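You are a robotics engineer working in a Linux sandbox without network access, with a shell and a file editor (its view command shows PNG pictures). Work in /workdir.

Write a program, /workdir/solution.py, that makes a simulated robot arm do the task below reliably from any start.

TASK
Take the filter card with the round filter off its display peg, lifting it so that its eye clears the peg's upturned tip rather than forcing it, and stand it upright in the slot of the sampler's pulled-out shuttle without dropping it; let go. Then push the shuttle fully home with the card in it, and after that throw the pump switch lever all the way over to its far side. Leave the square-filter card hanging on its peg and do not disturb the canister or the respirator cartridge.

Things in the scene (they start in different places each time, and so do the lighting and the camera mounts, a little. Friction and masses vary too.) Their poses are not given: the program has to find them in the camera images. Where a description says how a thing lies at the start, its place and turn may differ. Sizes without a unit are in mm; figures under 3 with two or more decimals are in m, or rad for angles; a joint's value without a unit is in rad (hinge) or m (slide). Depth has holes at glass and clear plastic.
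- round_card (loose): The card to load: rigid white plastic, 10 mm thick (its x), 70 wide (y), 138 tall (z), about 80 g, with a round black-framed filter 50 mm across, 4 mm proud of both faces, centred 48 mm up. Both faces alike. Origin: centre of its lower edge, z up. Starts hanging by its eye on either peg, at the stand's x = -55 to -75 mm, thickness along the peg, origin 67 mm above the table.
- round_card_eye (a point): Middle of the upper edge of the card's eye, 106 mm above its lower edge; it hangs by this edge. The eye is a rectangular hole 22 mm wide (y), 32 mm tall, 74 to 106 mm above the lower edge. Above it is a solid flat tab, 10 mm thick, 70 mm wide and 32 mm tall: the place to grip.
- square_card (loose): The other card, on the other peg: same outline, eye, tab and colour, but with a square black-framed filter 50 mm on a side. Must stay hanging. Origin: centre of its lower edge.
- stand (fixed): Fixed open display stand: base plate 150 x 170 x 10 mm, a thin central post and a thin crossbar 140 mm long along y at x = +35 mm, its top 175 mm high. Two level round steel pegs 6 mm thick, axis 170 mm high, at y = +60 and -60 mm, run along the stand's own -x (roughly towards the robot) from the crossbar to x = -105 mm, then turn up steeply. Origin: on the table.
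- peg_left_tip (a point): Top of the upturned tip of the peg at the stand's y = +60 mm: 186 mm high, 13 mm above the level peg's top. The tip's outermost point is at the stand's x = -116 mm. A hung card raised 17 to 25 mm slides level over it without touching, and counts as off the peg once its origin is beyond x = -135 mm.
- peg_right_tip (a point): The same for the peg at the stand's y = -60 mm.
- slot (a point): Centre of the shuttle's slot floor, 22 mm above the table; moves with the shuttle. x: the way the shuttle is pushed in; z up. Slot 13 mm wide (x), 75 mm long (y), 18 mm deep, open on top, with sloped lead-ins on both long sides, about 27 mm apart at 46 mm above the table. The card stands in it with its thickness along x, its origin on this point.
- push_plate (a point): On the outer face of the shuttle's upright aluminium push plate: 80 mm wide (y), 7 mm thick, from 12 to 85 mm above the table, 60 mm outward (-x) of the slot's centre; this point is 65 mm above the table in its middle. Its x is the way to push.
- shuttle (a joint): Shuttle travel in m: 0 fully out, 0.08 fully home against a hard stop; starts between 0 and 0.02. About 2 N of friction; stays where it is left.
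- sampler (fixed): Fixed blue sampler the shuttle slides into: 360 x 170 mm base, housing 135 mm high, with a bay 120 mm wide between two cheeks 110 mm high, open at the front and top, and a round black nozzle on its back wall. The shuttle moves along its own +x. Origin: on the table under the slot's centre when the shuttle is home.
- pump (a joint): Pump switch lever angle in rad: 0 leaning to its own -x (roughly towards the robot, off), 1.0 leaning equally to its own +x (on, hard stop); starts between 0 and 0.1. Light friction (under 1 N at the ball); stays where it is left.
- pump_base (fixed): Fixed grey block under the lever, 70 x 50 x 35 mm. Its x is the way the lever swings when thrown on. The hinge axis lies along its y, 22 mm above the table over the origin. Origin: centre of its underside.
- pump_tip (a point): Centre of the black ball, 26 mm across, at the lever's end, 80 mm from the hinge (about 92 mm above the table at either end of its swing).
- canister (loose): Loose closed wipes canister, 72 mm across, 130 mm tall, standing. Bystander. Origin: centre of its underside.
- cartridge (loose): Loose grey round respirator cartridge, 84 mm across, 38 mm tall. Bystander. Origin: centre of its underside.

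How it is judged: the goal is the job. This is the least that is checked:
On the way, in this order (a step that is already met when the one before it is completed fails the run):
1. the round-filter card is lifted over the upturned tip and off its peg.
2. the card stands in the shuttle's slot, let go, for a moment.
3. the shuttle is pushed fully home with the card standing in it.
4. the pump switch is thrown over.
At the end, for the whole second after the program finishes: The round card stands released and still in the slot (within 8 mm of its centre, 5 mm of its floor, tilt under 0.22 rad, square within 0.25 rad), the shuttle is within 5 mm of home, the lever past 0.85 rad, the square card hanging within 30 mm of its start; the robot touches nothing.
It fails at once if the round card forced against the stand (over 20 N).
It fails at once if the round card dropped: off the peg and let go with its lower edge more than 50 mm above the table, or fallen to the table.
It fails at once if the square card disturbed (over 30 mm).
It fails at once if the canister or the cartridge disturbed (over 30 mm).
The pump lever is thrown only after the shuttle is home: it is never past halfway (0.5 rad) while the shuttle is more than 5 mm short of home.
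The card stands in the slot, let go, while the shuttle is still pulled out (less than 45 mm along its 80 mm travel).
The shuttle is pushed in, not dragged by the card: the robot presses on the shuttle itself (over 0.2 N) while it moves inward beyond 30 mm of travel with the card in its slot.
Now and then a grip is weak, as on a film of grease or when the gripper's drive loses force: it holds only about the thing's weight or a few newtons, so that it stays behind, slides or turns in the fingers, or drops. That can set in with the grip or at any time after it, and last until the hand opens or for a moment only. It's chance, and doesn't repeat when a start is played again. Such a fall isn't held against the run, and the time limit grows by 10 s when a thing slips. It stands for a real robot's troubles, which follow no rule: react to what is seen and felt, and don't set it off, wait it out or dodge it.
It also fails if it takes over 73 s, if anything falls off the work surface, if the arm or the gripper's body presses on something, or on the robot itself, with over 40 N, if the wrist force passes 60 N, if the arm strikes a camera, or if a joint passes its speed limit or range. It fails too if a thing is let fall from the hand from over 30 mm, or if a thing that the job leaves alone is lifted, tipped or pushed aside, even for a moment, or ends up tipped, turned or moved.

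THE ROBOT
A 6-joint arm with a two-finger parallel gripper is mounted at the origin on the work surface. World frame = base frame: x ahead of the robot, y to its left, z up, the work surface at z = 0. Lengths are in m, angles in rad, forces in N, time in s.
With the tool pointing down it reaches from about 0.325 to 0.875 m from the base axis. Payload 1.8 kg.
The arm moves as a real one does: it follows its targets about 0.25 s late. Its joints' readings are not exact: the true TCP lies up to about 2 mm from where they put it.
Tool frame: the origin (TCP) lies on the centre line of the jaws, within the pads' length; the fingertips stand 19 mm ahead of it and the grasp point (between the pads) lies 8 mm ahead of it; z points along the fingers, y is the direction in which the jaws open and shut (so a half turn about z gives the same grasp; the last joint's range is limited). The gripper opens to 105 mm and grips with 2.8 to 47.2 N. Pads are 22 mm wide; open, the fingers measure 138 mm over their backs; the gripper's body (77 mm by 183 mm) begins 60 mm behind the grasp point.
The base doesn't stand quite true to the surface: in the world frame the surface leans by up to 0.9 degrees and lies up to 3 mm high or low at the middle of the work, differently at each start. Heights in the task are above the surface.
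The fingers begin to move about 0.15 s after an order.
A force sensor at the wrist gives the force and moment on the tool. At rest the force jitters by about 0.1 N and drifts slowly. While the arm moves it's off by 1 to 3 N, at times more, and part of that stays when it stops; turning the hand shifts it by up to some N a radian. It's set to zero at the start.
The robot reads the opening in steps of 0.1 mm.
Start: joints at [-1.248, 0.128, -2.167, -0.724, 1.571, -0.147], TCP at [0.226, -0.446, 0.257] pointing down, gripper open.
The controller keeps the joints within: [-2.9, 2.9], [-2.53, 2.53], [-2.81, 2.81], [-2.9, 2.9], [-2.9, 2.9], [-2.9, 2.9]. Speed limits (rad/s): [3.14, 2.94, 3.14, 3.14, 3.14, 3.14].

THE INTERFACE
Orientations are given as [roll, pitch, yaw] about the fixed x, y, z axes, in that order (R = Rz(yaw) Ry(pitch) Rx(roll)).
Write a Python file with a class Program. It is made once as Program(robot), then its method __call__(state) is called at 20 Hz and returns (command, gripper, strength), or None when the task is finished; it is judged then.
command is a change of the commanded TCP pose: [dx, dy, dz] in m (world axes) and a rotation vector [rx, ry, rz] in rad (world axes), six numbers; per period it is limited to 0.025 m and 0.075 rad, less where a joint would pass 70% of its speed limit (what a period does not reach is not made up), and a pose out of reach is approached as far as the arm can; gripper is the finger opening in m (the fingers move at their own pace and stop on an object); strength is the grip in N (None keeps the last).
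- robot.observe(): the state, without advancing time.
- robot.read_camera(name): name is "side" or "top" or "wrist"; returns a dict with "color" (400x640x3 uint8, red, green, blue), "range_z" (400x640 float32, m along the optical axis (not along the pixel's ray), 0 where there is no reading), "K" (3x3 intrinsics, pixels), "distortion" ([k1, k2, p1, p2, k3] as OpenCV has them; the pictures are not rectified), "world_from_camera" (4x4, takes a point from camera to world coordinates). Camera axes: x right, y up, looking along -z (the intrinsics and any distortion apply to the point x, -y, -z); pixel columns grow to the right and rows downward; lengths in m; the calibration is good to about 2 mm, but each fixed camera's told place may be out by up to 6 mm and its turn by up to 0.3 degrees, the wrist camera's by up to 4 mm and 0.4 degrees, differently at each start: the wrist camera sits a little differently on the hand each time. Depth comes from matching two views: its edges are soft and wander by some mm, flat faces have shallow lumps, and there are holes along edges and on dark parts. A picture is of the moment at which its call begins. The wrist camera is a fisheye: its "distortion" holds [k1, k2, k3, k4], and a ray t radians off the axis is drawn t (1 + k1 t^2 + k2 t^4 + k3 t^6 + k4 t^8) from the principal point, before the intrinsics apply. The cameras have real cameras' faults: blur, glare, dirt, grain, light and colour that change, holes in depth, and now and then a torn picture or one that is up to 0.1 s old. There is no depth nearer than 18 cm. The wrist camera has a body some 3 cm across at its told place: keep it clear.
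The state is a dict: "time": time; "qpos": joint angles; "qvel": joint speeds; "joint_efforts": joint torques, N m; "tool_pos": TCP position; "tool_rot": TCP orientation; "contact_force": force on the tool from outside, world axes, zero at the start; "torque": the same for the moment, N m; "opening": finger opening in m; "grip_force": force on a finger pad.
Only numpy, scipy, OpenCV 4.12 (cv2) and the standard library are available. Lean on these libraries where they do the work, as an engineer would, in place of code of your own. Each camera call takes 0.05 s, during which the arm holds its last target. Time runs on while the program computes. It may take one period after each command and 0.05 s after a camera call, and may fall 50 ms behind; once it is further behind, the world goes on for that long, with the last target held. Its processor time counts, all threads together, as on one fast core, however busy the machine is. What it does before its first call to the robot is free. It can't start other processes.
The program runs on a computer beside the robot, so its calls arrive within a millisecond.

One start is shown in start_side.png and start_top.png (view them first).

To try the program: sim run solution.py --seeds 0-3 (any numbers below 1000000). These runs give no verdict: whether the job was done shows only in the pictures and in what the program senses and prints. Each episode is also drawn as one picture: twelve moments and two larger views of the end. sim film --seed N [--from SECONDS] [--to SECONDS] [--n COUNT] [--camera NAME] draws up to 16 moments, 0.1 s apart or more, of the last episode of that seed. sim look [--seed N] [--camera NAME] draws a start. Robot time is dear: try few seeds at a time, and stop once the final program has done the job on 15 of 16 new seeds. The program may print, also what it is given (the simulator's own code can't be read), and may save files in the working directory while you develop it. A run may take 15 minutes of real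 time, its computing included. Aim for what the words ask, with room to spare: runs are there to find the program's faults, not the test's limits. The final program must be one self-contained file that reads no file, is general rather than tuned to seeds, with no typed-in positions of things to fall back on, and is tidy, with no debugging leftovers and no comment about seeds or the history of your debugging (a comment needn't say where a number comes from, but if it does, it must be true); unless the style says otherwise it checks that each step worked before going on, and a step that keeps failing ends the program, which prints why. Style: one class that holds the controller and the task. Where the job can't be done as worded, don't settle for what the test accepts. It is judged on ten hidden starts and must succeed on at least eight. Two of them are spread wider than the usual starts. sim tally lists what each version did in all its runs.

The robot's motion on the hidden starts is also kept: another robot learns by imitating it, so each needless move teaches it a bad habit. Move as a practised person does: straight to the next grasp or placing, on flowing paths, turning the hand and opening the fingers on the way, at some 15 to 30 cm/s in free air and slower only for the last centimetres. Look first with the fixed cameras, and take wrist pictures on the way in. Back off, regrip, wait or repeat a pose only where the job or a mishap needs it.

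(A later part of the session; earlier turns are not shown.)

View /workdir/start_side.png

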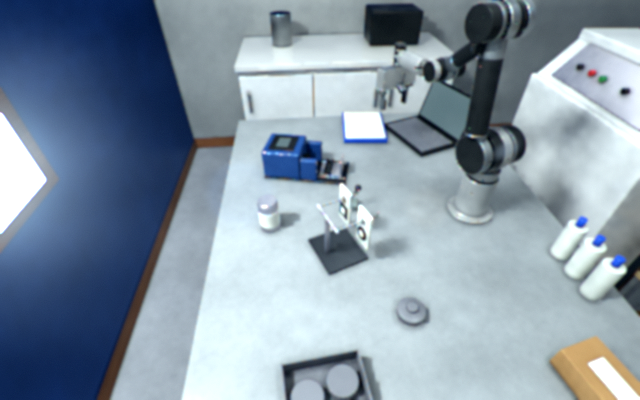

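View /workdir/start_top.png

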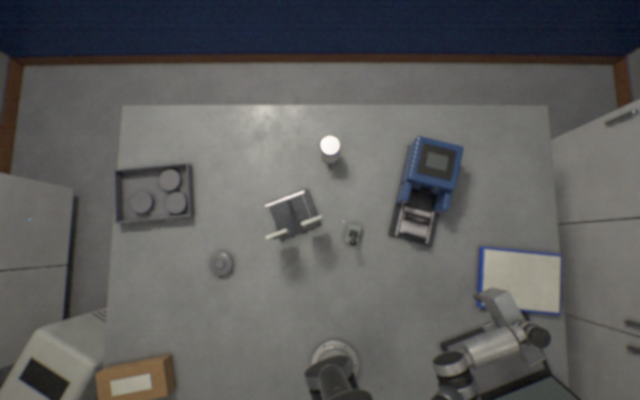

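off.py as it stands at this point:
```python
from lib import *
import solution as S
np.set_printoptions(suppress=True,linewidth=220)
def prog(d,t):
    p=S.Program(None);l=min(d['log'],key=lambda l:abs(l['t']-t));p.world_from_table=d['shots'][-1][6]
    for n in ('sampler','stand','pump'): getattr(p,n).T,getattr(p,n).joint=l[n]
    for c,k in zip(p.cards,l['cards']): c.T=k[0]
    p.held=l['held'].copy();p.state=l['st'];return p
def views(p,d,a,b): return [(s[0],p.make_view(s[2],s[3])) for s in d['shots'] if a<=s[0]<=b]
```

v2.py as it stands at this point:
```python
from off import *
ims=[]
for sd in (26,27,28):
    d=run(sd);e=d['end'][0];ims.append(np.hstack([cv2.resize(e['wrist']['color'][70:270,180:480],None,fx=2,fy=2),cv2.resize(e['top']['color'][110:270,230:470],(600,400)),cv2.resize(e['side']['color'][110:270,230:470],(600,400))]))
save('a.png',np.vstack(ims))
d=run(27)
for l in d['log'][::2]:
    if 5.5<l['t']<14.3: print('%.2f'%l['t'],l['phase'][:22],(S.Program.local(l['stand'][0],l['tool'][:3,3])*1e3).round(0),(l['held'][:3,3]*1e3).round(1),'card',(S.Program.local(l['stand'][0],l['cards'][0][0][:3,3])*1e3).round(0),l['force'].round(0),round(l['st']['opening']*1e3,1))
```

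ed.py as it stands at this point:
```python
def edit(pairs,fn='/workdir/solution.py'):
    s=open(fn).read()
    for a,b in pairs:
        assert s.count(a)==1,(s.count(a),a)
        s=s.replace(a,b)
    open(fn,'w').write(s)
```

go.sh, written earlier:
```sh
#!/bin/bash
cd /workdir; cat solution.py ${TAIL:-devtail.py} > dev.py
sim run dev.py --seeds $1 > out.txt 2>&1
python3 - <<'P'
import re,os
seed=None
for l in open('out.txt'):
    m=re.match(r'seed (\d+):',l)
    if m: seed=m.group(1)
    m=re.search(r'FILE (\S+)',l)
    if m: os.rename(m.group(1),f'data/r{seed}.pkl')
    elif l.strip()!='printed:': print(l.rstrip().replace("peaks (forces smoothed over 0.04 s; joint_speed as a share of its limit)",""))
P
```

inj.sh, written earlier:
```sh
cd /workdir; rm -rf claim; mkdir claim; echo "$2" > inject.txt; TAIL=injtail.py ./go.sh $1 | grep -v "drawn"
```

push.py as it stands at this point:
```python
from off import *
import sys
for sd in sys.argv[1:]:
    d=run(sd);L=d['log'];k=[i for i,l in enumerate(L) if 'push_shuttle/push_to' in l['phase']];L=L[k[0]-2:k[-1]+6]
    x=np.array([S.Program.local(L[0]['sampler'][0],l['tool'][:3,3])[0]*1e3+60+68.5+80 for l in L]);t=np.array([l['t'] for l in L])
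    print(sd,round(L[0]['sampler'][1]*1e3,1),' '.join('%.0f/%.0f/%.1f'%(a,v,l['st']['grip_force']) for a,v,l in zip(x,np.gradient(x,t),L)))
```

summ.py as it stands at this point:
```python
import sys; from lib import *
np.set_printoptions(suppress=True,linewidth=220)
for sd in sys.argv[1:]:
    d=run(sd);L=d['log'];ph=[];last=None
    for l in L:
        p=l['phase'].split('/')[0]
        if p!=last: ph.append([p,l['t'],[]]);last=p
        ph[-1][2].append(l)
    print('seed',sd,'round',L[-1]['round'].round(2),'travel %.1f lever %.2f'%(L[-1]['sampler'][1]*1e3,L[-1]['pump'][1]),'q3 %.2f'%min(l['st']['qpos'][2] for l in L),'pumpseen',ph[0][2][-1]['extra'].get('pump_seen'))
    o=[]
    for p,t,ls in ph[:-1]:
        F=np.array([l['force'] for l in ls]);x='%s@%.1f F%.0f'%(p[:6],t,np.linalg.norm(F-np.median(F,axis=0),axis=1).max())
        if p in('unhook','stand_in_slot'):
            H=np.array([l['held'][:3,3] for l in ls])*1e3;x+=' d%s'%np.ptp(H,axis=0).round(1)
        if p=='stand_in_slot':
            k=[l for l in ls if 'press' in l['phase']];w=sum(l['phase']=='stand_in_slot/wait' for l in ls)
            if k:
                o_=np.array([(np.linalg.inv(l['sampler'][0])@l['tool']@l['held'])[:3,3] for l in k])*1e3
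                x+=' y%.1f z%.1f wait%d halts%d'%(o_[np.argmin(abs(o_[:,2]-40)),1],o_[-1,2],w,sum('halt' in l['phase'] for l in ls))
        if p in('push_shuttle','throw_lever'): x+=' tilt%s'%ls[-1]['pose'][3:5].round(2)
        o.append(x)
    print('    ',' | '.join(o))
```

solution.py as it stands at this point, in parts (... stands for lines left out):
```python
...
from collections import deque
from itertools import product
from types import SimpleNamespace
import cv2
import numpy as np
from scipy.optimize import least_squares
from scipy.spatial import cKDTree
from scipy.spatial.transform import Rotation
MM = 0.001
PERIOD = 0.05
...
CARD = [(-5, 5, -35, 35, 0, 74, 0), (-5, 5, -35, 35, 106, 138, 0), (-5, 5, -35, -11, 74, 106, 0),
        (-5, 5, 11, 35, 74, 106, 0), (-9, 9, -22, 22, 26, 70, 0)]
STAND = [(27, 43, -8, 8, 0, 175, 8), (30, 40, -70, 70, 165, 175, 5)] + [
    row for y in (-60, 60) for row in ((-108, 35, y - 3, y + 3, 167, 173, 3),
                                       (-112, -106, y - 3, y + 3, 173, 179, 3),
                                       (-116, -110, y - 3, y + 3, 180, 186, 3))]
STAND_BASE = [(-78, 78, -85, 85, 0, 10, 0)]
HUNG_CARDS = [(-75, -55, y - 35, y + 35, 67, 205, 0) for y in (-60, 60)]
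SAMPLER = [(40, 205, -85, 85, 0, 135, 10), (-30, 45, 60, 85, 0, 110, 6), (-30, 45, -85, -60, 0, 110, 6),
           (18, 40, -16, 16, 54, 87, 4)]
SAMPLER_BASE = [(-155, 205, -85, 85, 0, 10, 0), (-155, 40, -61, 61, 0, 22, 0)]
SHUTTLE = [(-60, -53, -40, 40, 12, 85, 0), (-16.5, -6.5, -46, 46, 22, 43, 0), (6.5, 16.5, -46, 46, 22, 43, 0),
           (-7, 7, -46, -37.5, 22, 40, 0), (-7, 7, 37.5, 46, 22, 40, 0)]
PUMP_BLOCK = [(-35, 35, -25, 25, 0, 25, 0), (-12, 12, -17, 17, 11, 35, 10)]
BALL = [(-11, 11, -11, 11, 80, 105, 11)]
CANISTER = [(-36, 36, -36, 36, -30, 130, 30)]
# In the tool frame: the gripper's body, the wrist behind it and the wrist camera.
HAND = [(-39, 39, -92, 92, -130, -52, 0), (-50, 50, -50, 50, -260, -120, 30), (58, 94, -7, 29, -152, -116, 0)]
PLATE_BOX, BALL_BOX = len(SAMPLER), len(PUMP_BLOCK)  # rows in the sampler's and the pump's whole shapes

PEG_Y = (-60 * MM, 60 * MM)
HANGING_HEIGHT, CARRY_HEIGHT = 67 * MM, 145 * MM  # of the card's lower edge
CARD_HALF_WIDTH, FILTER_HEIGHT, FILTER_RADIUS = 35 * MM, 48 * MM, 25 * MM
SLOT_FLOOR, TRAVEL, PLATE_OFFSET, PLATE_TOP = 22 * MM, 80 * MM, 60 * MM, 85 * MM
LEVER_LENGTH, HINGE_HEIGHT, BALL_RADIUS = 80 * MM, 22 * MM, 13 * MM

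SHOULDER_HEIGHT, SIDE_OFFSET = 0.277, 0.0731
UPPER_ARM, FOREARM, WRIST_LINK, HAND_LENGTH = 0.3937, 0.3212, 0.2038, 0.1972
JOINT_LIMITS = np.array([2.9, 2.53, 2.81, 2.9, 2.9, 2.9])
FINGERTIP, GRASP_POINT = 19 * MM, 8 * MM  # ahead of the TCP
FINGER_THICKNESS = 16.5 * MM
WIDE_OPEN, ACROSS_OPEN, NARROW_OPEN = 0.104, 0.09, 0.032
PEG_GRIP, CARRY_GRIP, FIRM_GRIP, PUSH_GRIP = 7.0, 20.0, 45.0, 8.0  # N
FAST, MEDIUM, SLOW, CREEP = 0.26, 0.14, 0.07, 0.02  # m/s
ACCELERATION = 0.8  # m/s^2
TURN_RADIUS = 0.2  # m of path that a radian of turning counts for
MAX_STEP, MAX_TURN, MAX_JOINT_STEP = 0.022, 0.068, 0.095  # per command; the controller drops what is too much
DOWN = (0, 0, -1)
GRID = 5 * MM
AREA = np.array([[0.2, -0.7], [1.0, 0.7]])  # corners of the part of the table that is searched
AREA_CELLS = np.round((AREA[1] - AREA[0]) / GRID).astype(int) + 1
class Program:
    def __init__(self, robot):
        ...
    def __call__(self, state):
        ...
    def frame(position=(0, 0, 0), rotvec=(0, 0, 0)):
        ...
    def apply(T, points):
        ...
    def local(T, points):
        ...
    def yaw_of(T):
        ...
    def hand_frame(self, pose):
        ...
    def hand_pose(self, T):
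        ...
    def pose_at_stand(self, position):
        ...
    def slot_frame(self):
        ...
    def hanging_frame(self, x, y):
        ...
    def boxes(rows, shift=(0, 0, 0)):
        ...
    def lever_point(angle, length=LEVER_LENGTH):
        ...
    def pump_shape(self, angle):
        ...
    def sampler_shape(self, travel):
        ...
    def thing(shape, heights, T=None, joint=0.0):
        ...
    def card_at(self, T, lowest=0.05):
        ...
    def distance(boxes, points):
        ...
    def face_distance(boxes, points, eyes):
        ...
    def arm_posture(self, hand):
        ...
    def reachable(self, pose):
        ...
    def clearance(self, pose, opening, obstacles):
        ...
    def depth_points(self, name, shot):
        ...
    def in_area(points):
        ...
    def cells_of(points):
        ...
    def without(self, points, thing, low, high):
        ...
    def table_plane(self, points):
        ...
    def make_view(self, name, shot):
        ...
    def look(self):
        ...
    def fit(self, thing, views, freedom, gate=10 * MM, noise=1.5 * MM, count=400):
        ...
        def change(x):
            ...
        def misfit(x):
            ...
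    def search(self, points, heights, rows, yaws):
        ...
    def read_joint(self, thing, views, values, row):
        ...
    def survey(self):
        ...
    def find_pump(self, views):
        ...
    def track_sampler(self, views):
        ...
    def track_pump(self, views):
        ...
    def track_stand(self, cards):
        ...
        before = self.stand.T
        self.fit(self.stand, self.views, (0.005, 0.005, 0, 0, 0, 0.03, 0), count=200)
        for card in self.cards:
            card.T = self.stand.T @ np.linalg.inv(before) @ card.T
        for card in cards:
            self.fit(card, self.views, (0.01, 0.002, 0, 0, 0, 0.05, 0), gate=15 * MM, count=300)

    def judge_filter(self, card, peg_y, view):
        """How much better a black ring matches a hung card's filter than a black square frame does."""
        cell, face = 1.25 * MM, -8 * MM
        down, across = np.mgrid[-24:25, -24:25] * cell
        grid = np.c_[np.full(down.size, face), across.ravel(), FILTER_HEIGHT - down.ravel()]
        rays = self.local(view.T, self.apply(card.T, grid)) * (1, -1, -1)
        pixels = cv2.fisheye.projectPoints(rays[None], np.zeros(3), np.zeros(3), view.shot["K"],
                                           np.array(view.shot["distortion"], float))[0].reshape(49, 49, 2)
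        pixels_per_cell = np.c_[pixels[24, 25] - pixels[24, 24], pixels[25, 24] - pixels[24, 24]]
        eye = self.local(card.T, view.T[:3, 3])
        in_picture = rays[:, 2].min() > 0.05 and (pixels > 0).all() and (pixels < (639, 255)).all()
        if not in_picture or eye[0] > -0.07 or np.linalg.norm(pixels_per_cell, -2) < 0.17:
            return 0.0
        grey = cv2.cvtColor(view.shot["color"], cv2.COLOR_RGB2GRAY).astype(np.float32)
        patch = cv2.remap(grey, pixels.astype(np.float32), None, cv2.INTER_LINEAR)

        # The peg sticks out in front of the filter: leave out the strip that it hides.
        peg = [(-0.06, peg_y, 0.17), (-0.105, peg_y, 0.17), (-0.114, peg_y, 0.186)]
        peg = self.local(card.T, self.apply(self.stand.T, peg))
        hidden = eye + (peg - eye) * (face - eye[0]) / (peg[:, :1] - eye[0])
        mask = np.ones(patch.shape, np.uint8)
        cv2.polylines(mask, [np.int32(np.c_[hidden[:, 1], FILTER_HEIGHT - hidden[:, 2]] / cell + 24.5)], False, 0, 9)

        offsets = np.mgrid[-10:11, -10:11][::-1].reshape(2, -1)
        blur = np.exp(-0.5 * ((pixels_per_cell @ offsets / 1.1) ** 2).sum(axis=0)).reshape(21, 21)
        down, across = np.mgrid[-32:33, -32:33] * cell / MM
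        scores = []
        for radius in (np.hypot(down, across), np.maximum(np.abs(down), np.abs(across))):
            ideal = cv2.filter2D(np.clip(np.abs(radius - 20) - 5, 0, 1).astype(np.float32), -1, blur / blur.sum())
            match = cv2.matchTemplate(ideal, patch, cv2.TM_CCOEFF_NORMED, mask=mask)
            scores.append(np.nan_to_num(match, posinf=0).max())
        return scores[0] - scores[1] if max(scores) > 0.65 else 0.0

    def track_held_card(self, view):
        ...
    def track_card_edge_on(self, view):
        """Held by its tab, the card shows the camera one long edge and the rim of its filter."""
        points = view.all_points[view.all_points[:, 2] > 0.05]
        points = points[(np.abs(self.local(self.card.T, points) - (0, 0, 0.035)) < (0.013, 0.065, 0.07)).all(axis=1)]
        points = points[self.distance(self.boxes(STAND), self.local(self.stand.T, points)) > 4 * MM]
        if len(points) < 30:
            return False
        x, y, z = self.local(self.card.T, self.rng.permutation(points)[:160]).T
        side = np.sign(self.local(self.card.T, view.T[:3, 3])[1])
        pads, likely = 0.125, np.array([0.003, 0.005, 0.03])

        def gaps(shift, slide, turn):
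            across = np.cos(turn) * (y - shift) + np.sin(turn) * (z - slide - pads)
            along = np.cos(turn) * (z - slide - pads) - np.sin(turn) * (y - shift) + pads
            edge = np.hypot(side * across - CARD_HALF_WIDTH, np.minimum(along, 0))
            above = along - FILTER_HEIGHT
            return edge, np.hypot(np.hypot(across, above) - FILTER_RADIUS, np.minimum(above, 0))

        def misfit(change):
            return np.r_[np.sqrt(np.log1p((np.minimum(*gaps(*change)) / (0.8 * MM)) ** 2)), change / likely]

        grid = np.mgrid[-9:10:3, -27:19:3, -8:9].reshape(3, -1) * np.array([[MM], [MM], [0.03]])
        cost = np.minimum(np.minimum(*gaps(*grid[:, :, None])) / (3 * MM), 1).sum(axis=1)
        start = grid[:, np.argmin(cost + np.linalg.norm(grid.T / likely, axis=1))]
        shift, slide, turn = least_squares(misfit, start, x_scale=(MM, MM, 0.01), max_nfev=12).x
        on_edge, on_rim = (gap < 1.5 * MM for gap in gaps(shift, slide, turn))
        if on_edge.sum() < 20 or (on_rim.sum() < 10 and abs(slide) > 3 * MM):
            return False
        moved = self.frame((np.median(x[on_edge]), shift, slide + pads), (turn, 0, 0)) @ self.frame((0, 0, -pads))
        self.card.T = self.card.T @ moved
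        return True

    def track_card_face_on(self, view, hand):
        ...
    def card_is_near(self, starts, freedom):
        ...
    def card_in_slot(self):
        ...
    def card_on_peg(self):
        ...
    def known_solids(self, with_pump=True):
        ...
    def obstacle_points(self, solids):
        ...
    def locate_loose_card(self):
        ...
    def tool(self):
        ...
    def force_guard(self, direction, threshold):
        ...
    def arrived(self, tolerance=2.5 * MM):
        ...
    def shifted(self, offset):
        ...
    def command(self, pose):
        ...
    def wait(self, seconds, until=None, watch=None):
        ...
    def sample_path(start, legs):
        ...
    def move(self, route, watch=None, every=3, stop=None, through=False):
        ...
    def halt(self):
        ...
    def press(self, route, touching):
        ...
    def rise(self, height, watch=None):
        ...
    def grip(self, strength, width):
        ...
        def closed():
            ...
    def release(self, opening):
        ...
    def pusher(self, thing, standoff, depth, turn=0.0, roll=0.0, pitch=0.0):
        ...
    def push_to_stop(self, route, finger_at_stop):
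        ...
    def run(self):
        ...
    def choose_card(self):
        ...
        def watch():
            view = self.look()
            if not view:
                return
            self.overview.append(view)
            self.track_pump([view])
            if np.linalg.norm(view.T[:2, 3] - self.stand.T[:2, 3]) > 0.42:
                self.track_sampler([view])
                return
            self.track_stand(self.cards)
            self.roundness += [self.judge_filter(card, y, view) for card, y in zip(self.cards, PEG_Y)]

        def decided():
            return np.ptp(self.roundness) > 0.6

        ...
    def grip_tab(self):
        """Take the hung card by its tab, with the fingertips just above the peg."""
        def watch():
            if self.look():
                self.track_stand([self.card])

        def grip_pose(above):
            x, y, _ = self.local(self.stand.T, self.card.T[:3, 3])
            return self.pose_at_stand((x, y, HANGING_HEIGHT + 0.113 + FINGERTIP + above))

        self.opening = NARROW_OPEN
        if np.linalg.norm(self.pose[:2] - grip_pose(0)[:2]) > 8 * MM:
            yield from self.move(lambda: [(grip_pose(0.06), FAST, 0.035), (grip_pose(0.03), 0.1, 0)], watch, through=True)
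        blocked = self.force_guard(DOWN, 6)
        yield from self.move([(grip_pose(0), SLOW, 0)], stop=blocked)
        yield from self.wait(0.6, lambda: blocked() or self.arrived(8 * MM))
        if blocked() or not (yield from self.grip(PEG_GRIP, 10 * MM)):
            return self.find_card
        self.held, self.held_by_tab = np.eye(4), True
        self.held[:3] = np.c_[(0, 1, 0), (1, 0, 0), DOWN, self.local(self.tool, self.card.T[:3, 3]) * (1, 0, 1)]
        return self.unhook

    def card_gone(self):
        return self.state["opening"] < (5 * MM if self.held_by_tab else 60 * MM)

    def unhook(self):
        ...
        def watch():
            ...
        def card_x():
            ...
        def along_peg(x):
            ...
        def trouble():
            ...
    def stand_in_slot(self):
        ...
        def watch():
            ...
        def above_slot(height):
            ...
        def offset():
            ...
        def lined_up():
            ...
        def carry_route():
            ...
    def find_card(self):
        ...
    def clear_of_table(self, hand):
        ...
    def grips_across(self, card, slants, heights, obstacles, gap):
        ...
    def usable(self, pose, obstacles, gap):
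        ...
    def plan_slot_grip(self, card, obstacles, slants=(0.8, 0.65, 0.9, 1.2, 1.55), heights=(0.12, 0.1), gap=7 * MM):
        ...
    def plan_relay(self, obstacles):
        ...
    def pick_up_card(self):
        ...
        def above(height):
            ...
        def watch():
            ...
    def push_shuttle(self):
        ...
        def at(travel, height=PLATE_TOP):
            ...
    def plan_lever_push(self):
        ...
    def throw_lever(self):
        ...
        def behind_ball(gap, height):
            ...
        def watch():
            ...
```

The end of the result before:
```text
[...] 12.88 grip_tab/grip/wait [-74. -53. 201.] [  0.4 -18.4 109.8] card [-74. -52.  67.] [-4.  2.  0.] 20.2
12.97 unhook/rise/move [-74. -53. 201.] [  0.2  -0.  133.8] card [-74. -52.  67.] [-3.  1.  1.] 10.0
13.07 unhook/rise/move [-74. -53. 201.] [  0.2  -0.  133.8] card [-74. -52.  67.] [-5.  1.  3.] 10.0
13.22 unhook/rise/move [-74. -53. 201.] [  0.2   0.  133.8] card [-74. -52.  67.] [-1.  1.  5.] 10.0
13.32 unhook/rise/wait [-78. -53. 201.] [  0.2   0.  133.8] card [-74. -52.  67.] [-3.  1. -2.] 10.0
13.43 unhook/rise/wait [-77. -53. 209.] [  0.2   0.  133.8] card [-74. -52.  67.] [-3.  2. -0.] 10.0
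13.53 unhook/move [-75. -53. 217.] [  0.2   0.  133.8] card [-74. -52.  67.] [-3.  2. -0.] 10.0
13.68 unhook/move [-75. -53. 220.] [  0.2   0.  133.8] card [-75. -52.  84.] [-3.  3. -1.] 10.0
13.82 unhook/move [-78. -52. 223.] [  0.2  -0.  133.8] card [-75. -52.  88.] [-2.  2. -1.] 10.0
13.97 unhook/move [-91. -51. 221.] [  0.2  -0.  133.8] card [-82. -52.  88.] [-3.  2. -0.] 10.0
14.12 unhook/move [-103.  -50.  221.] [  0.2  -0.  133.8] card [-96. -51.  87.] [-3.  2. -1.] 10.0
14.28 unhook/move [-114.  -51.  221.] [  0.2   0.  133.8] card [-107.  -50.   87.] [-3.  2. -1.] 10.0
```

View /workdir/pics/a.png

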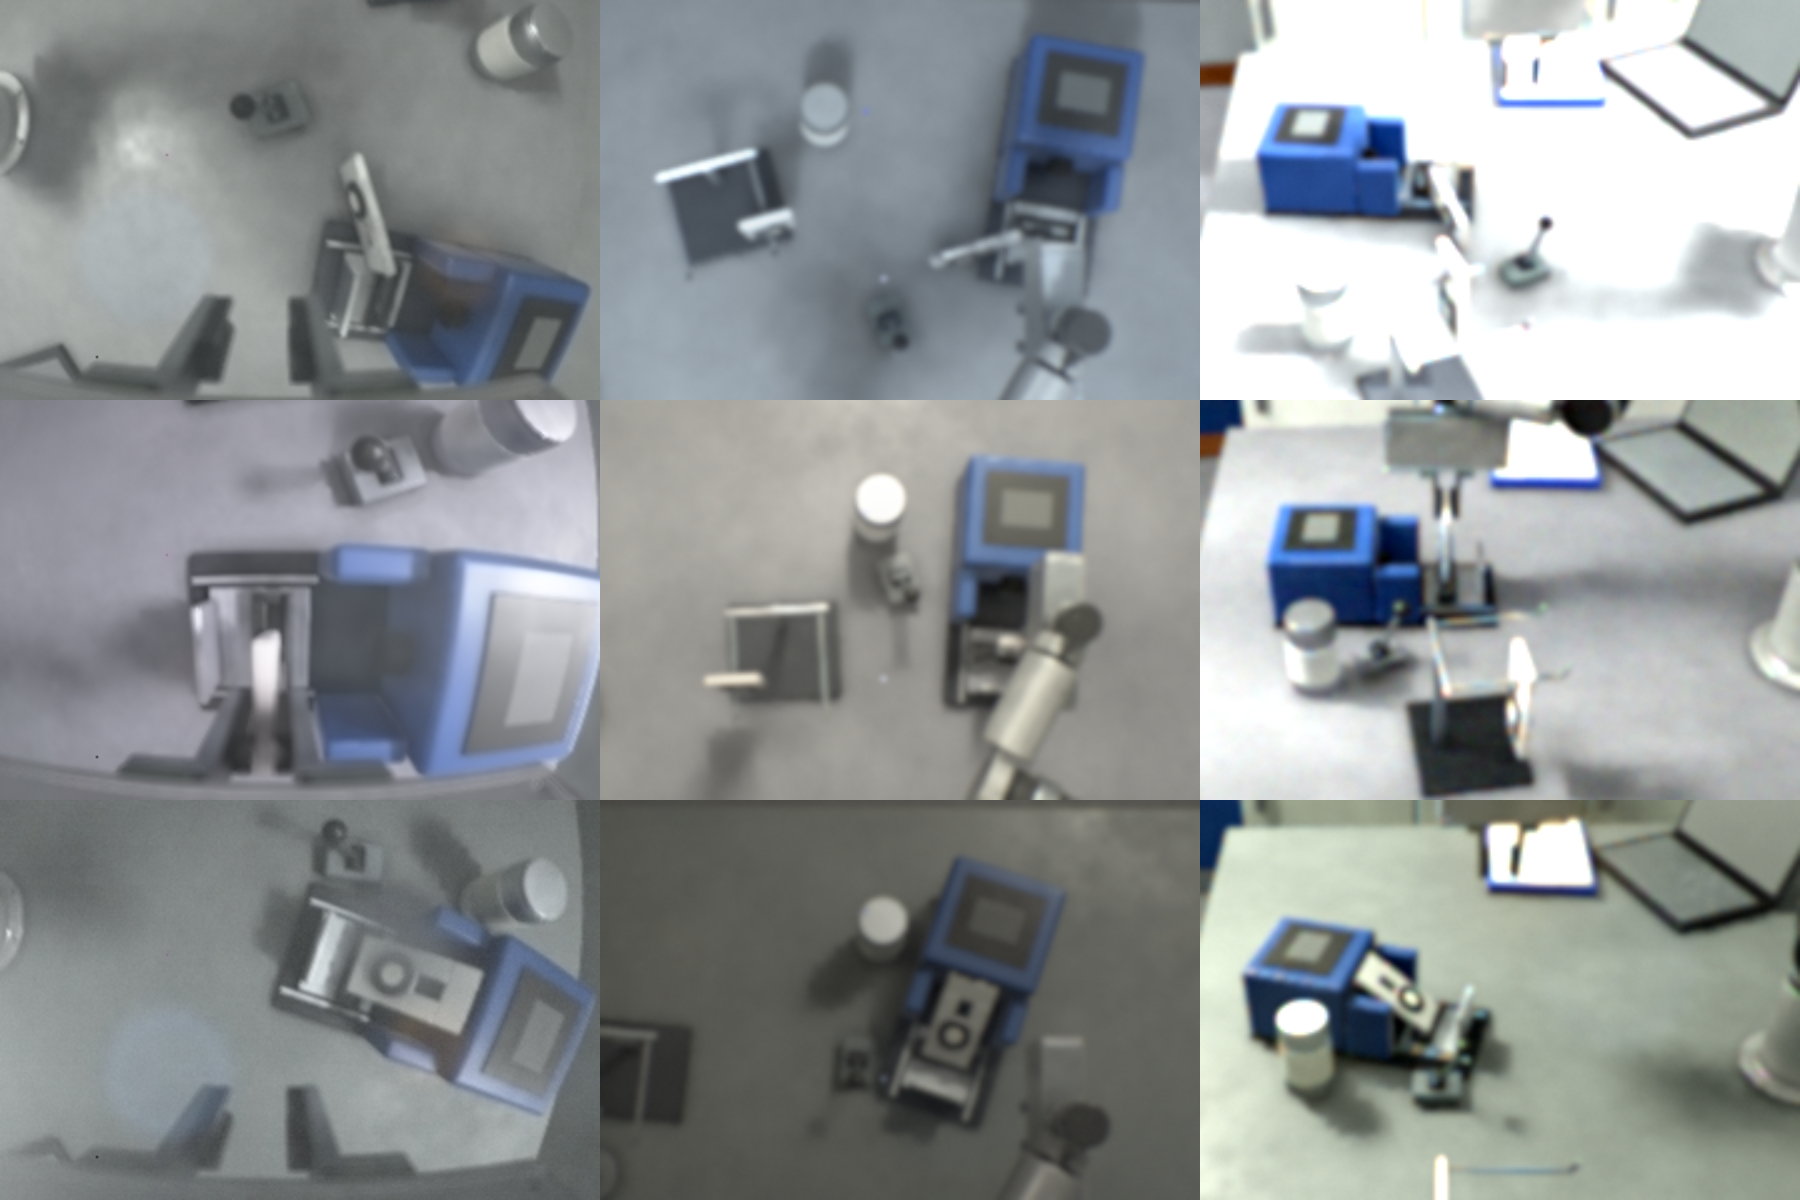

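```bash
cd /workdir; cat > v2.py <<'E'
from off import *
import types
for sd in (4,5,6,7,8,10,11):
    L=run(sd)['log'];o=[]
    for ph,n,op,ref in (('push_shuttle/push','sampler',.104,-0.06),('throw_lever/push','pump',.032,0.03835-0.013)):
        l=[l for l in L if l['phase'].startswith(ph)][-1];o.append(ref-S.Program.local(l[n][0],l['tool'][:3,3])[0]-l['st']['opening']/2+l['held'][1,3]*-1)
    print(sd,'finger thickness',np.round(o,4)*1e3)
X=np.array([[0,.96217,.27245,.0755],[1,0,0,.0108],[0,.27245,-.96217,-.1341],[0,0,0,1]])
d=run(27);p=prog(d,15);r=[]
for t,v in views(p,d,13,18)[::4][:6]:
    q=p.local(v.told@np.linalg.inv(X)@p.held,v.all_points);q=q[abs(q[:,0])<0.013];r.append(plot([q[q[:,0]>0.004],q[q[:,0]<=0.004]],(1,2),((-45,60),(-20,110)),2.8))
m=types.ModuleType('m');exec(open('solution.py').read().replace("        return scores[0] - scores[1] if max(scores) > 0.65 else 0.0","        return scores,patch*(0.5+0.5*mask)"),m.__dict__)
d=run(28);p=prog(d,6.2);R=[[],[]]
for t,v in views(p,d,2,5.7)[::1][:18]:
    for i in (0,1):
        s=m.Program.judge_filter(p,p.cards[i],S.PEG_Y[i],v)
        im=np.zeros((98,98,3),np.uint8)
        if s!=0.0: im=cv2.cvtColor(cv2.resize(cv2.normalize(s[1],None,0,255,32).astype(np.uint8),(98,98)),8);cv2.putText(im,'%.2f %.2f'%tuple(s[0]),(0,10),0,0.45,(255,0,0))
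        R[i].append(im)
save('a.png',stack([np.hstack(r),np.hstack(R[0]),np.hstack(R[1])]))
E
python3 v2.py
```

View /workdir/pics/a.png

```text
4 finger thickness [16.  15.1]
5 finger thickness [15.3 15.1]
6 finger thickness [15.1 14.5]
7 finger thickness [15.2 15. ]
8 finger thickness [14.6 14.6]
10 finger thickness [15.3 14.5]
11 finger thickness [15.4 15.6]
```

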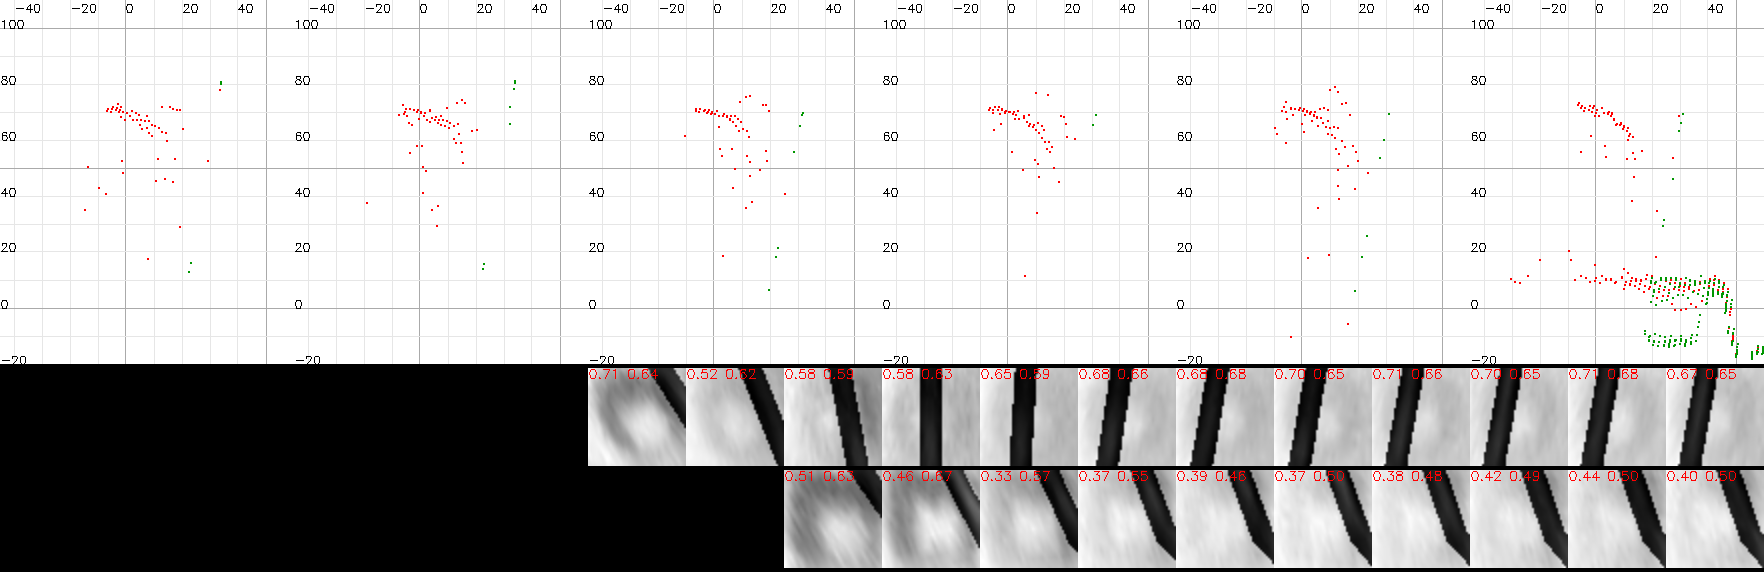

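```bash
cd /workdir; cat > v2.py <<'E'
from off import *
def rel(p,card,view):
    x,y,z=p.local(card.T,view.points).T; z=z-0.048
    k=(abs(x+0.006)<0.007)&(abs(y)<0.033)&(abs(z)<0.042);x,y,z=x[k],y[k],z[k]
    r,q=np.hypot(y,z),np.maximum(abs(y),abs(z))
    ring,corner,plain=(r>0.016)&(r<0.023),(r>0.0275)&(q<0.0245),q>0.029
    if min(ring.sum(),plain.sum())<15 or corner.sum()<6: return None
    A=np.c_[y,z,np.ones(len(y)),ring][ring|plain];c=np.linalg.lstsq(A,x[ring|plain],rcond=None)[0]
    h=-(x[corner]-np.c_[y,z,np.ones(len(y))][corner]@c[:3]).mean()
    return -c[3]*1e3,h*1e3
for sd in list(range(2,12))+[20,21,22,23,24,25,26,27,28]:
    d=run(sd);L=d['log'];T=[l['t'] for l in L if 'choose' in l['phase']][-1];k=int(np.argmax(L[-1]['round']));p=prog(d,T);o=[[],[]]
    for t,v in views(p,d,1.5,T+1.5):
        if v is None: continue
        l=[l for l in L if l['t']>t][0]
        for j,i in enumerate((k,1-k)):
            p.cards[i].T=l['cards'][i][0]
            if np.linalg.norm(v.T[:2,3]-p.stand.T[:2,3])>0.42 or p.local(p.cards[i].T,v.T[:3,3])[0]>-0.04: continue
            r=rel(p,p.cards[i],v)
            if r: o[j].append('%.1f/%.1f'%r+('*' if t>T else ''))
    print(sd,'R',' '.join(o[0][:9]));print('   S',' '.join(o[1][:9]))
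E
python3 v2.py
```

```text
2 R 4.2/0.9 4.8/-0.0 4.1/0.5 3.8/0.7 4.2/-0.0 4.3/0.1 4.4/0.2 3.8/0.2* 3.9/0.4*
   S 5.1/3.8 3.9/2.4 3.2/2.3 3.0/3.4 3.3/2.2 3.8/3.2 3.7/2.7 3.6/1.8* 3.7/2.6*
3 R 3.1/-0.4 4.5/0.7 3.5/0.8* 3.6/0.0* 3.5/0.4* 4.0/0.3* 4.1/-0.6*
   S 6.0/3.6 5.3/3.4 5.0/3.7* 4.7/4.0* 4.2/3.0* 3.9/3.1* 3.4/2.4*
4 R 4.0/0.9 4.3/0.7 3.3/-0.0* 3.7/0.5* 4.1/0.7* 4.2/-0.2* 3.7/0.6*
   S 3.7/3.3 3.0/2.8* 4.8/3.7* 4.6/3.8* 3.9/3.1* 3.4/2.9*
5 R 3.3/0.6 4.1/0.6 3.6/0.3* 4.2/0.7* 4.1/-0.3* 3.8/0.1* 3.5/-0.4*
   S 4.2/3.1 2.8/2.1 4.5/2.3 4.0/3.0 4.3/4.1* 3.8/3.2* 3.5/2.5*
6 R 3.9/1.4* 4.4/-0.1* 3.3/-0.1* 3.8/-0.1* 4.1/0.0* 3.7/0.1*
   S 3.9/3.4 3.6/2.5 4.4/3.1* 3.6/2.7* 3.2/2.0* 3.8/2.6* 3.8/2.5* 4.0/2.1*
7 R 4.3/2.1 3.7/0.4 4.0/0.2 3.1/0.5 3.8/0.1* 3.4/-0.1* 4.1/0.3* 4.2/0.3*
   S 4.6/5.2 3.7/2.6 4.4/3.8* 3.9/2.9* 3.8/3.2* 3.5/3.2*
8 R 3.8/0.5* 3.6/0.5* 4.0/0.6* 3.6/-0.0* 4.3/-0.0* 3.5/-0.1*
   S 3.3/3.5 5.1/4.2 3.9/2.4* 3.7/2.8* 3.8/2.2* 3.6/2.3* 3.5/2.4* 4.6/3.1*
9 R 3.6/1.7 3.8/0.5* 3.7/1.0* 4.1/0.2* 3.8/0.5* 3.4/-0.6* 3.5/0.2* 4.3/0.4*
   S 4.1/2.7 3.7/2.6* 4.1/3.2* 3.7/2.3* 3.5/2.6* 3.4/3.3* 3.6/3.5*
10 R 4.0/0.5 4.1/0.9 4.3/-0.1 3.3/-0.4 3.7/0.4 3.8/0.7 4.1/0.6* 4.2/0.1* 3.9/-0.1*
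   S 3.3/3.6 5.0/4.4 3.2/1.7 4.1/3.1 4.4/3.0 3.8/2.8 3.9/3.7* 3.0/2.6* 3.9/3.6*
11 R 4.2/1.3 3.5/0.1 4.2/0.3 4.2/0.1 3.1/-0.3 3.7/0.4 4.0/0.2* 3.7/-0.2* 4.9/0.1*
   S 5.1/3.1 3.5/2.5 4.1/3.0 4.5/3.2 3.6/3.1 3.7/3.5 4.1/3.8 4.0/3.3 4.4/3.5*
20 R 4.3/0.7* 3.6/0.5* 3.9/1.0* 3.4/0.3* 3.9/-0.6* 4.1/0.1*
   S 3.6/1.8 4.4/3.4 4.2/2.1* 3.8/2.3* 3.8/2.1* 3.7/2.7* 4.1/2.2* 3.7/2.3* 1.3/0.5*
21 R 4.0/0.1* 3.7/0.2* 3.4/0.3* 3.9/-0.1* 3.9/-0.1*
   S 3.6/2.8 3.9/2.2 3.7/2.6 3.4/2.7 3.8/2.1* 3.8/3.0* 3.8/2.8* 3.3/3.0* 3.8/3.0*
22 R 4.2/0.9 5.0/1.1 4.3/0.2* 3.5/0.2* 3.4/0.0* 3.2/-0.1* 3.6/-0.0* 3.8/-0.2*
   S 3.4/2.3 3.9/2.7 3.8/3.2* 3.4/2.8* 3.6/2.6* 3.9/2.8*
23 R 3.8/1.1 3.8/0.9 4.3/0.6 3.9/0.6 3.8/-0.0 3.5/0.4 4.1/0.1 4.1/0.1* 3.8/0.5*
   S 4.6/3.3 3.9/2.3 3.4/1.9 4.0/2.5 4.0/2.6 3.6/2.6* 3.3/2.6* 3.6/2.3* 4.3/2.7*
24 R 4.2/1.2 4.1/0.9 3.4/-0.6* 3.9/0.2* 3.8/0.0* 3.1/-0.1* 3.6/-0.5*
   S 3.5/4.2 5.2/3.4* 3.8/2.6* 3.9/3.1* 3.5/3.0* 3.2/2.3*
25 R 3.4/0.2 4.4/0.9 3.9/0.6 4.1/-0.1 3.2/-0.1 3.8/0.1* 3.9/0.4* 4.2/0.3* 4.2/-0.1*
   S 3.9/4.7 3.8/2.7 3.4/2.2* 3.5/2.9* 4.1/3.1* 3.8/2.7*
26 R 3.1/0.8* 2.5/-0.2* 4.0/0.4* 3.7/-0.4* 3.6/0.4* 3.7/0.3*
   S 3.7/2.9 4.1/3.3* 3.4/3.3* 3.5/2.9* 3.3/2.0* 3.7/2.2* 3.1/2.1* 3.8/2.1*
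27 R 5.4/0.6 4.1/1.2 3.1/-0.6 3.0/0.5 3.6/0.3 3.9/0.2* 4.0/0.1* 3.5/0.5* 4.3/0.0*
   S 5.1/3.1 4.4/2.5 4.3/3.4 2.8/2.3 3.8/2.6 3.0/2.2* 3.5/2.4* 3.2/1.5* 3.7/2.4*
28 R 4.2/1.7 4.5/0.4 3.2/-0.4 3.8/0.5 3.9/0.1 4.3/0.3 4.0/0.1 4.6/0.0 4.0/0.1
   S 4.7/3.8 4.1/3.3 4.2/2.8 3.6/2.5 3.6/3.2 3.8/3.2 3.7/3.1 3.6/2.7 3.4/2.7
```

```bash
cd /workdir; python3 - <<'E'
from ed import edit
edit([('''    def judge_filter(self, card, peg_y, view):
        """How much better a black ring matches a hung card's filter than a black square frame does."""
''','''    def roundness_in_depth(self, card, view):
        """Evidence for a round filter: only a square one stands proud of the card at the corners too."""
        x, y, z = (self.local(card.T, view.points) - (0, 0, FILTER_HEIGHT)).T / MM
        radius, extent = np.hypot(y, z), np.maximum(np.abs(y), np.abs(z))
        face = (np.abs(x + 6) < 7) & (np.abs(y) < 33) & (np.abs(z) < 42)
        ring, plain = face & (radius > 16) & (radius < 23), face & (extent > 29)
        corners = face & (radius > 27.5) & (extent < 24.5)
        if self.local(card.T, view.T[:3, 3])[0] > -0.04 or min(ring.sum(), plain.sum()) < 15 or corners.sum() < 6:
            return 0.0
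        used = ring | plain | corners
        terms = np.c_[ring, corners, y, z, np.ones(len(y))][used]
        at_ring, at_corners = np.linalg.lstsq(terms, -x[used], rcond=None)[0][:2]
        return 0.5 * np.clip(0.43 - at_corners / at_ring, -0.4, 0.4) if 2.5 < at_ring < 6 else 0.0

    def roundness_in_colour(self, card, peg_y, view):
        """Evidence for a round filter: how much better a black ring matches it than a black square frame does."""
'''),
("""            self.roundness += [self.judge_filter(card, y, view) for card, y in zip(self.cards, PEG_Y)]
""","""            self.roundness += [self.roundness_in_depth(card, view) + self.roundness_in_colour(card, y, view)
                               for card, y in zip(self.cards, PEG_Y)]
"""),
("np.ptp(self.roundness) > 0.6","np.ptp(self.roundness) > 0.75"),
("""        if on_edge.sum() < 20 or (on_rim.sum() < 10 and abs(slide) > 3 * MM):
            return False
        moved = self.frame((np.median(x[on_edge]), shift, slide + pads), (turn, 0, 0)) @ self.frame((0, 0, -pads))
""","""        edge_seen, rim_seen = on_edge.sum() >= 20, on_rim.sum() >= (10 if on_edge.sum() >= 20 else 22)
        if not (rim_seen or (edge_seen and abs(slide) < 3 * MM)):
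            return False
        sideways = np.median(x[on_edge]) if edge_seen else 0
        moved = self.frame((sideways, shift, slide + pads), (turn, 0, 0)) @ self.frame((0, 0, -pads))
"""),
("""            x, y, _ = self.local(self.stand.T, self.card.T[:3, 3])
            return self.pose_at_stand((x, y, HANGING_HEIGHT + 0.113 + FINGERTIP + above))
""","""            # The outer finger shares out the room between the card and the peg's upturn, or else stays above it.
            x, y, _ = self.local(self.stand.T, self.card.T[:3, 3])
            room = x - CARD_THICKNESS / 2 - PEG_UPTURN - FINGER_THICKNESS
            if room > 7 * MM:
                x += max(0, NARROW_OPEN - CARD_THICKNESS - room) / 2
            else:
                above += 0.009
            return self.pose_at_stand((x, y, HANGING_HEIGHT + 0.113 + FINGERTIP + above))
"""),
("PEG_Y = (-60 * MM, 60 * MM)\n","PEG_Y, PEG_UPTURN = (-60 * MM, 60 * MM), -108 * MM  # the upturn's x at the height of the fingertips\n"),
("CARD_HALF_WIDTH, FILTER_HEIGHT, FILTER_RADIUS = 35 * MM,","CARD_THICKNESS, CARD_HALF_WIDTH, FILTER_HEIGHT, FILTER_RADIUS = 10 * MM, 35 * MM,"),
("self.grip(PEG_GRIP, 10 * MM)","self.grip(PEG_GRIP, CARD_THICKNESS)"),
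("< (5 * MM if self.held_by_tab else 60 * MM)","< (CARD_THICKNESS if self.held_by_tab else 2 * CARD_HALF_WIDTH) - 2.5 * MM"),
("        if np.linalg.norm(self.pose[:2] - grip_pose(0)[:2]) > 8 * MM:","        if np.linalg.norm(self.pose[:2] - grip_pose(0)[:2]) > 8 * MM or self.speed:"),
("""        yield from self.move([(grip_pose(0), SLOW, 0)], stop=blocked)
""","""        yield from self.move([(grip_pose(0.008), SLOW, MM), (grip_pose(0), 0.04, 0)], stop=blocked)
"""),
])
E
sed -i "s/x+=' d%s'%np.ptp(H,axis=0).round(1)/x+=' d%s'%np.ptp(H,axis=0).round(1)+(' x%.0f'%((np.linalg.inv(ls[0]['stand'][0])@ls[0]['cards'][int(np.argmax(ls[0]['round']))][0])[0,3]*1e3) if p=='unhook' else '')/" summ.py
./inj.sh 27,29 "unhook 1.0 0.5 0.013;unhook 1.0 0.5 0.013"; python3 summ.py 27 29;  ./go.sh 100-107 | grep -v drawn; python3 summ.py $(seq 100 107)
```

```text
seed 27: ran (27.46 s, 0.31 s of it while the program computed)
  : {'wrist_N': 22.24, 'joint_speed': 0.25}
    INJECT ('unhook', 1.0, 0.5, 0.013)
seed 29: ran (28.2 s, 0.15 s of it while the program computed)
  : {'wrist_N': 22.48, 'joint_speed': 0.29}
    INJECT ('unhook', 1.0, 0.5, 0.013)
2 run
seed 27 round [ 0.65 -0.29] travel 80.1 lever 1.00 q3 -2.55 pumpseen True
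     choose@0.0 F3 | grip_t@2.0 F4 | unhook@4.6 F6 d[ 1.7  2.  13.6] x-60 | find_c@6.4 F2 | grip_t@8.6 F2 | unhook@10.6 F4 d[16.   0.   0.8] x-73 | stand_@12.0 F9 d[0.7 0.  1.1] y-0.5 z21.1 wait0 halts1 | push_s@16.8 F21 tilt[0. 0.] | throw_@21.1 F23 tilt[0. 0.]
seed 29 round [ 1.05 -0.13] travel 80.0 lever 1.00 q3 -2.61 pumpseen True
     choose@0.0 F4 | grip_t@2.6 F3 | unhook@5.0 F4 d[ 0.9  0.6 11.9] x-75 | stand_@6.5 F19 d[0. 0. 0.] y353.9 z82.6 wait0 halts1 | find_c@6.8 F2 | grip_t@8.9 F2 | unhook@11.1 F6 d[4.6 0.8 0.8] x-60 | stand_@12.7 F12 d[0.6 0.7 1.5] y-0.4 z22.3 wait0 halts1 | push_s@17.5 F21 tilt[0. 0.] | throw_@21.8 F22 tilt[0. 0.]
seed 100: ran (23.57 s, 0.12 s of it while the program computed)
  : {'wrist_N': 21.52, 'joint_speed': 0.24}
seed 101: ran (23.17 s, 0.17 s of it while the program computed)
  : {'wrist_N': 22.71, 'joint_speed': 0.24}
seed 102: ran (26.05 s, 0.15 s of it while the program computed)
  : {'wrist_N': 25.86, 'joint_speed': 0.33}
seed 103: ran (22.36 s, 0.31 s of it while the program computed)
  : {'wrist_N': 22.89, 'joint_speed': 0.27}
seed 104: ran (23.47 s, 0.28 s of it while the program computed)
  : {'wrist_N': 21.67, 'joint_speed': 0.25}
seed 105: ran (22.22 s, 0.23 s of it while the program computed)
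  : {'wrist_N': 20.84, 'joint_speed': 0.29}
seed 106: ran (22.92 s, 0.22 s of it while the program computed)
  : {'wrist_N': 21.52, 'joint_speed': 0.25}
seed 107: ran (21.96 s, 0.21 s of it while the program computed)
  : {'wrist_N': 21.43, 'joint_speed': 0.3}
8 run
seed 100 round [-0.78  0.11] travel 80.0 lever 0.99 q3 -2.54 pumpseen True
     choose@0.0 F4 | grip_t@2.4 F2 | unhook@5.3 F6 d[1.8 0.5 1.1] x-56 | stand_@7.0 F7 d[0.9 1.2 0.9] y-0.4 z21.2 wait0 halts1 | push_s@12.7 F19 tilt[0. 0.] | throw_@17.1 F23 tilt[0. 0.]
seed 101 round [1.2  0.36] travel 80.3 lever 1.00 q3 -2.45 pumpseen True
     choose@0.0 F4 | grip_t@3.3 F2 | unhook@5.4 F5 d[2.8 0.6 0.8] x-56 | stand_@7.0 F10 d[0.8 0.5 0.7] y-0.2 z22.0 wait0 halts1 | push_s@11.9 F18 tilt[0. 0.] | throw_@16.2 F21 tilt[0. 0.]
seed 102 round [ 0.64 -0.31] travel 79.9 lever 1.00 q3 -2.59 pumpseen True
     choose@0.0 F2 | grip_t@2.9 F2 | unhook@5.2 F5 d[0.8 0.7 0.8] x-55 | stand_@6.9 F9 d[0.7 0.8 1.3] y-0.5 z21.6 wait0 halts1 | push_s@12.5 F21 tilt[0. 0.] | throw_@17.0 F26 tilt[0. 0.]
seed 103 round [-0.65  0.47] travel 80.2 lever 1.00 q3 -2.57 pumpseen True
     choose@0.0 F3 | grip_t@2.3 F3 | unhook@5.3 F6 d[0.9 2.  1.1] x-58 | stand_@6.8 F8 d[1.  0.8 1.3] y-0.1 z21.3 wait0 halts1 | push_s@11.7 F19 tilt[0. 0.] | throw_@16.0 F23 tilt[0.34 0.19]
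seed 104 round [-0.82  0.23] travel 80.3 lever 1.00 q3 -2.59 pumpseen True
     choose@0.0 F2 | grip_t@2.7 F2 | unhook@5.3 F6 d[1.9 1.7 0.6] x-68 | stand_@6.8 F10 d[3.8 1.  4.9] y-0.2 z21.8 wait0 halts1 | push_s@12.4 F18 tilt[0. 0.] | throw_@17.0 F21 tilt[0. 0.]
seed 105 round [ 0.64 -0.16] travel 79.7 lever 1.00 q3 -2.67 pumpseen True
     choose@0.0 F4 | grip_t@2.9 F2 | unhook@5.3 F6 d[1.1 4.  1.2] x-63 | stand_@6.8 F11 d[1.  0.6 1.4] y-0.2 z21.7 wait0 halts1 | push_s@12.0 F19 tilt[0. 0.] | throw_@16.0 F22 tilt[0.   0.15]
seed 106 round [-0.73  0.44] travel 79.6 lever 0.99 q3 -2.61 pumpseen True
     choose@0.0 F3 | grip_t@2.3 F3 | unhook@5.2 F6 d[1.7 1.6 0.8] x-56 | stand_@6.9 F13 d[0.7 0.5 1.3] y-1.2 z21.9 wait0 halts1 | push_s@11.9 F19 tilt[0. 0.] | throw_@16.1 F20 tilt[0. 0.]
seed 107 round [ 0.73 -0.55] travel 80.3 lever 1.00 q3 -2.67 pumpseen True
     choose@0.0 F3 | grip_t@2.3 F3 | unhook@5.0 F2 d[2.1 1.5 3.3] x-72 | stand_@6.4 F10 d[0.6 0.5 1.6] y-0.2 z21.4 wait0 halts1 | push_s@11.3 F20 tilt[0. 0.] | throw_@15.5 F21 tilt[0.   0.15]
```

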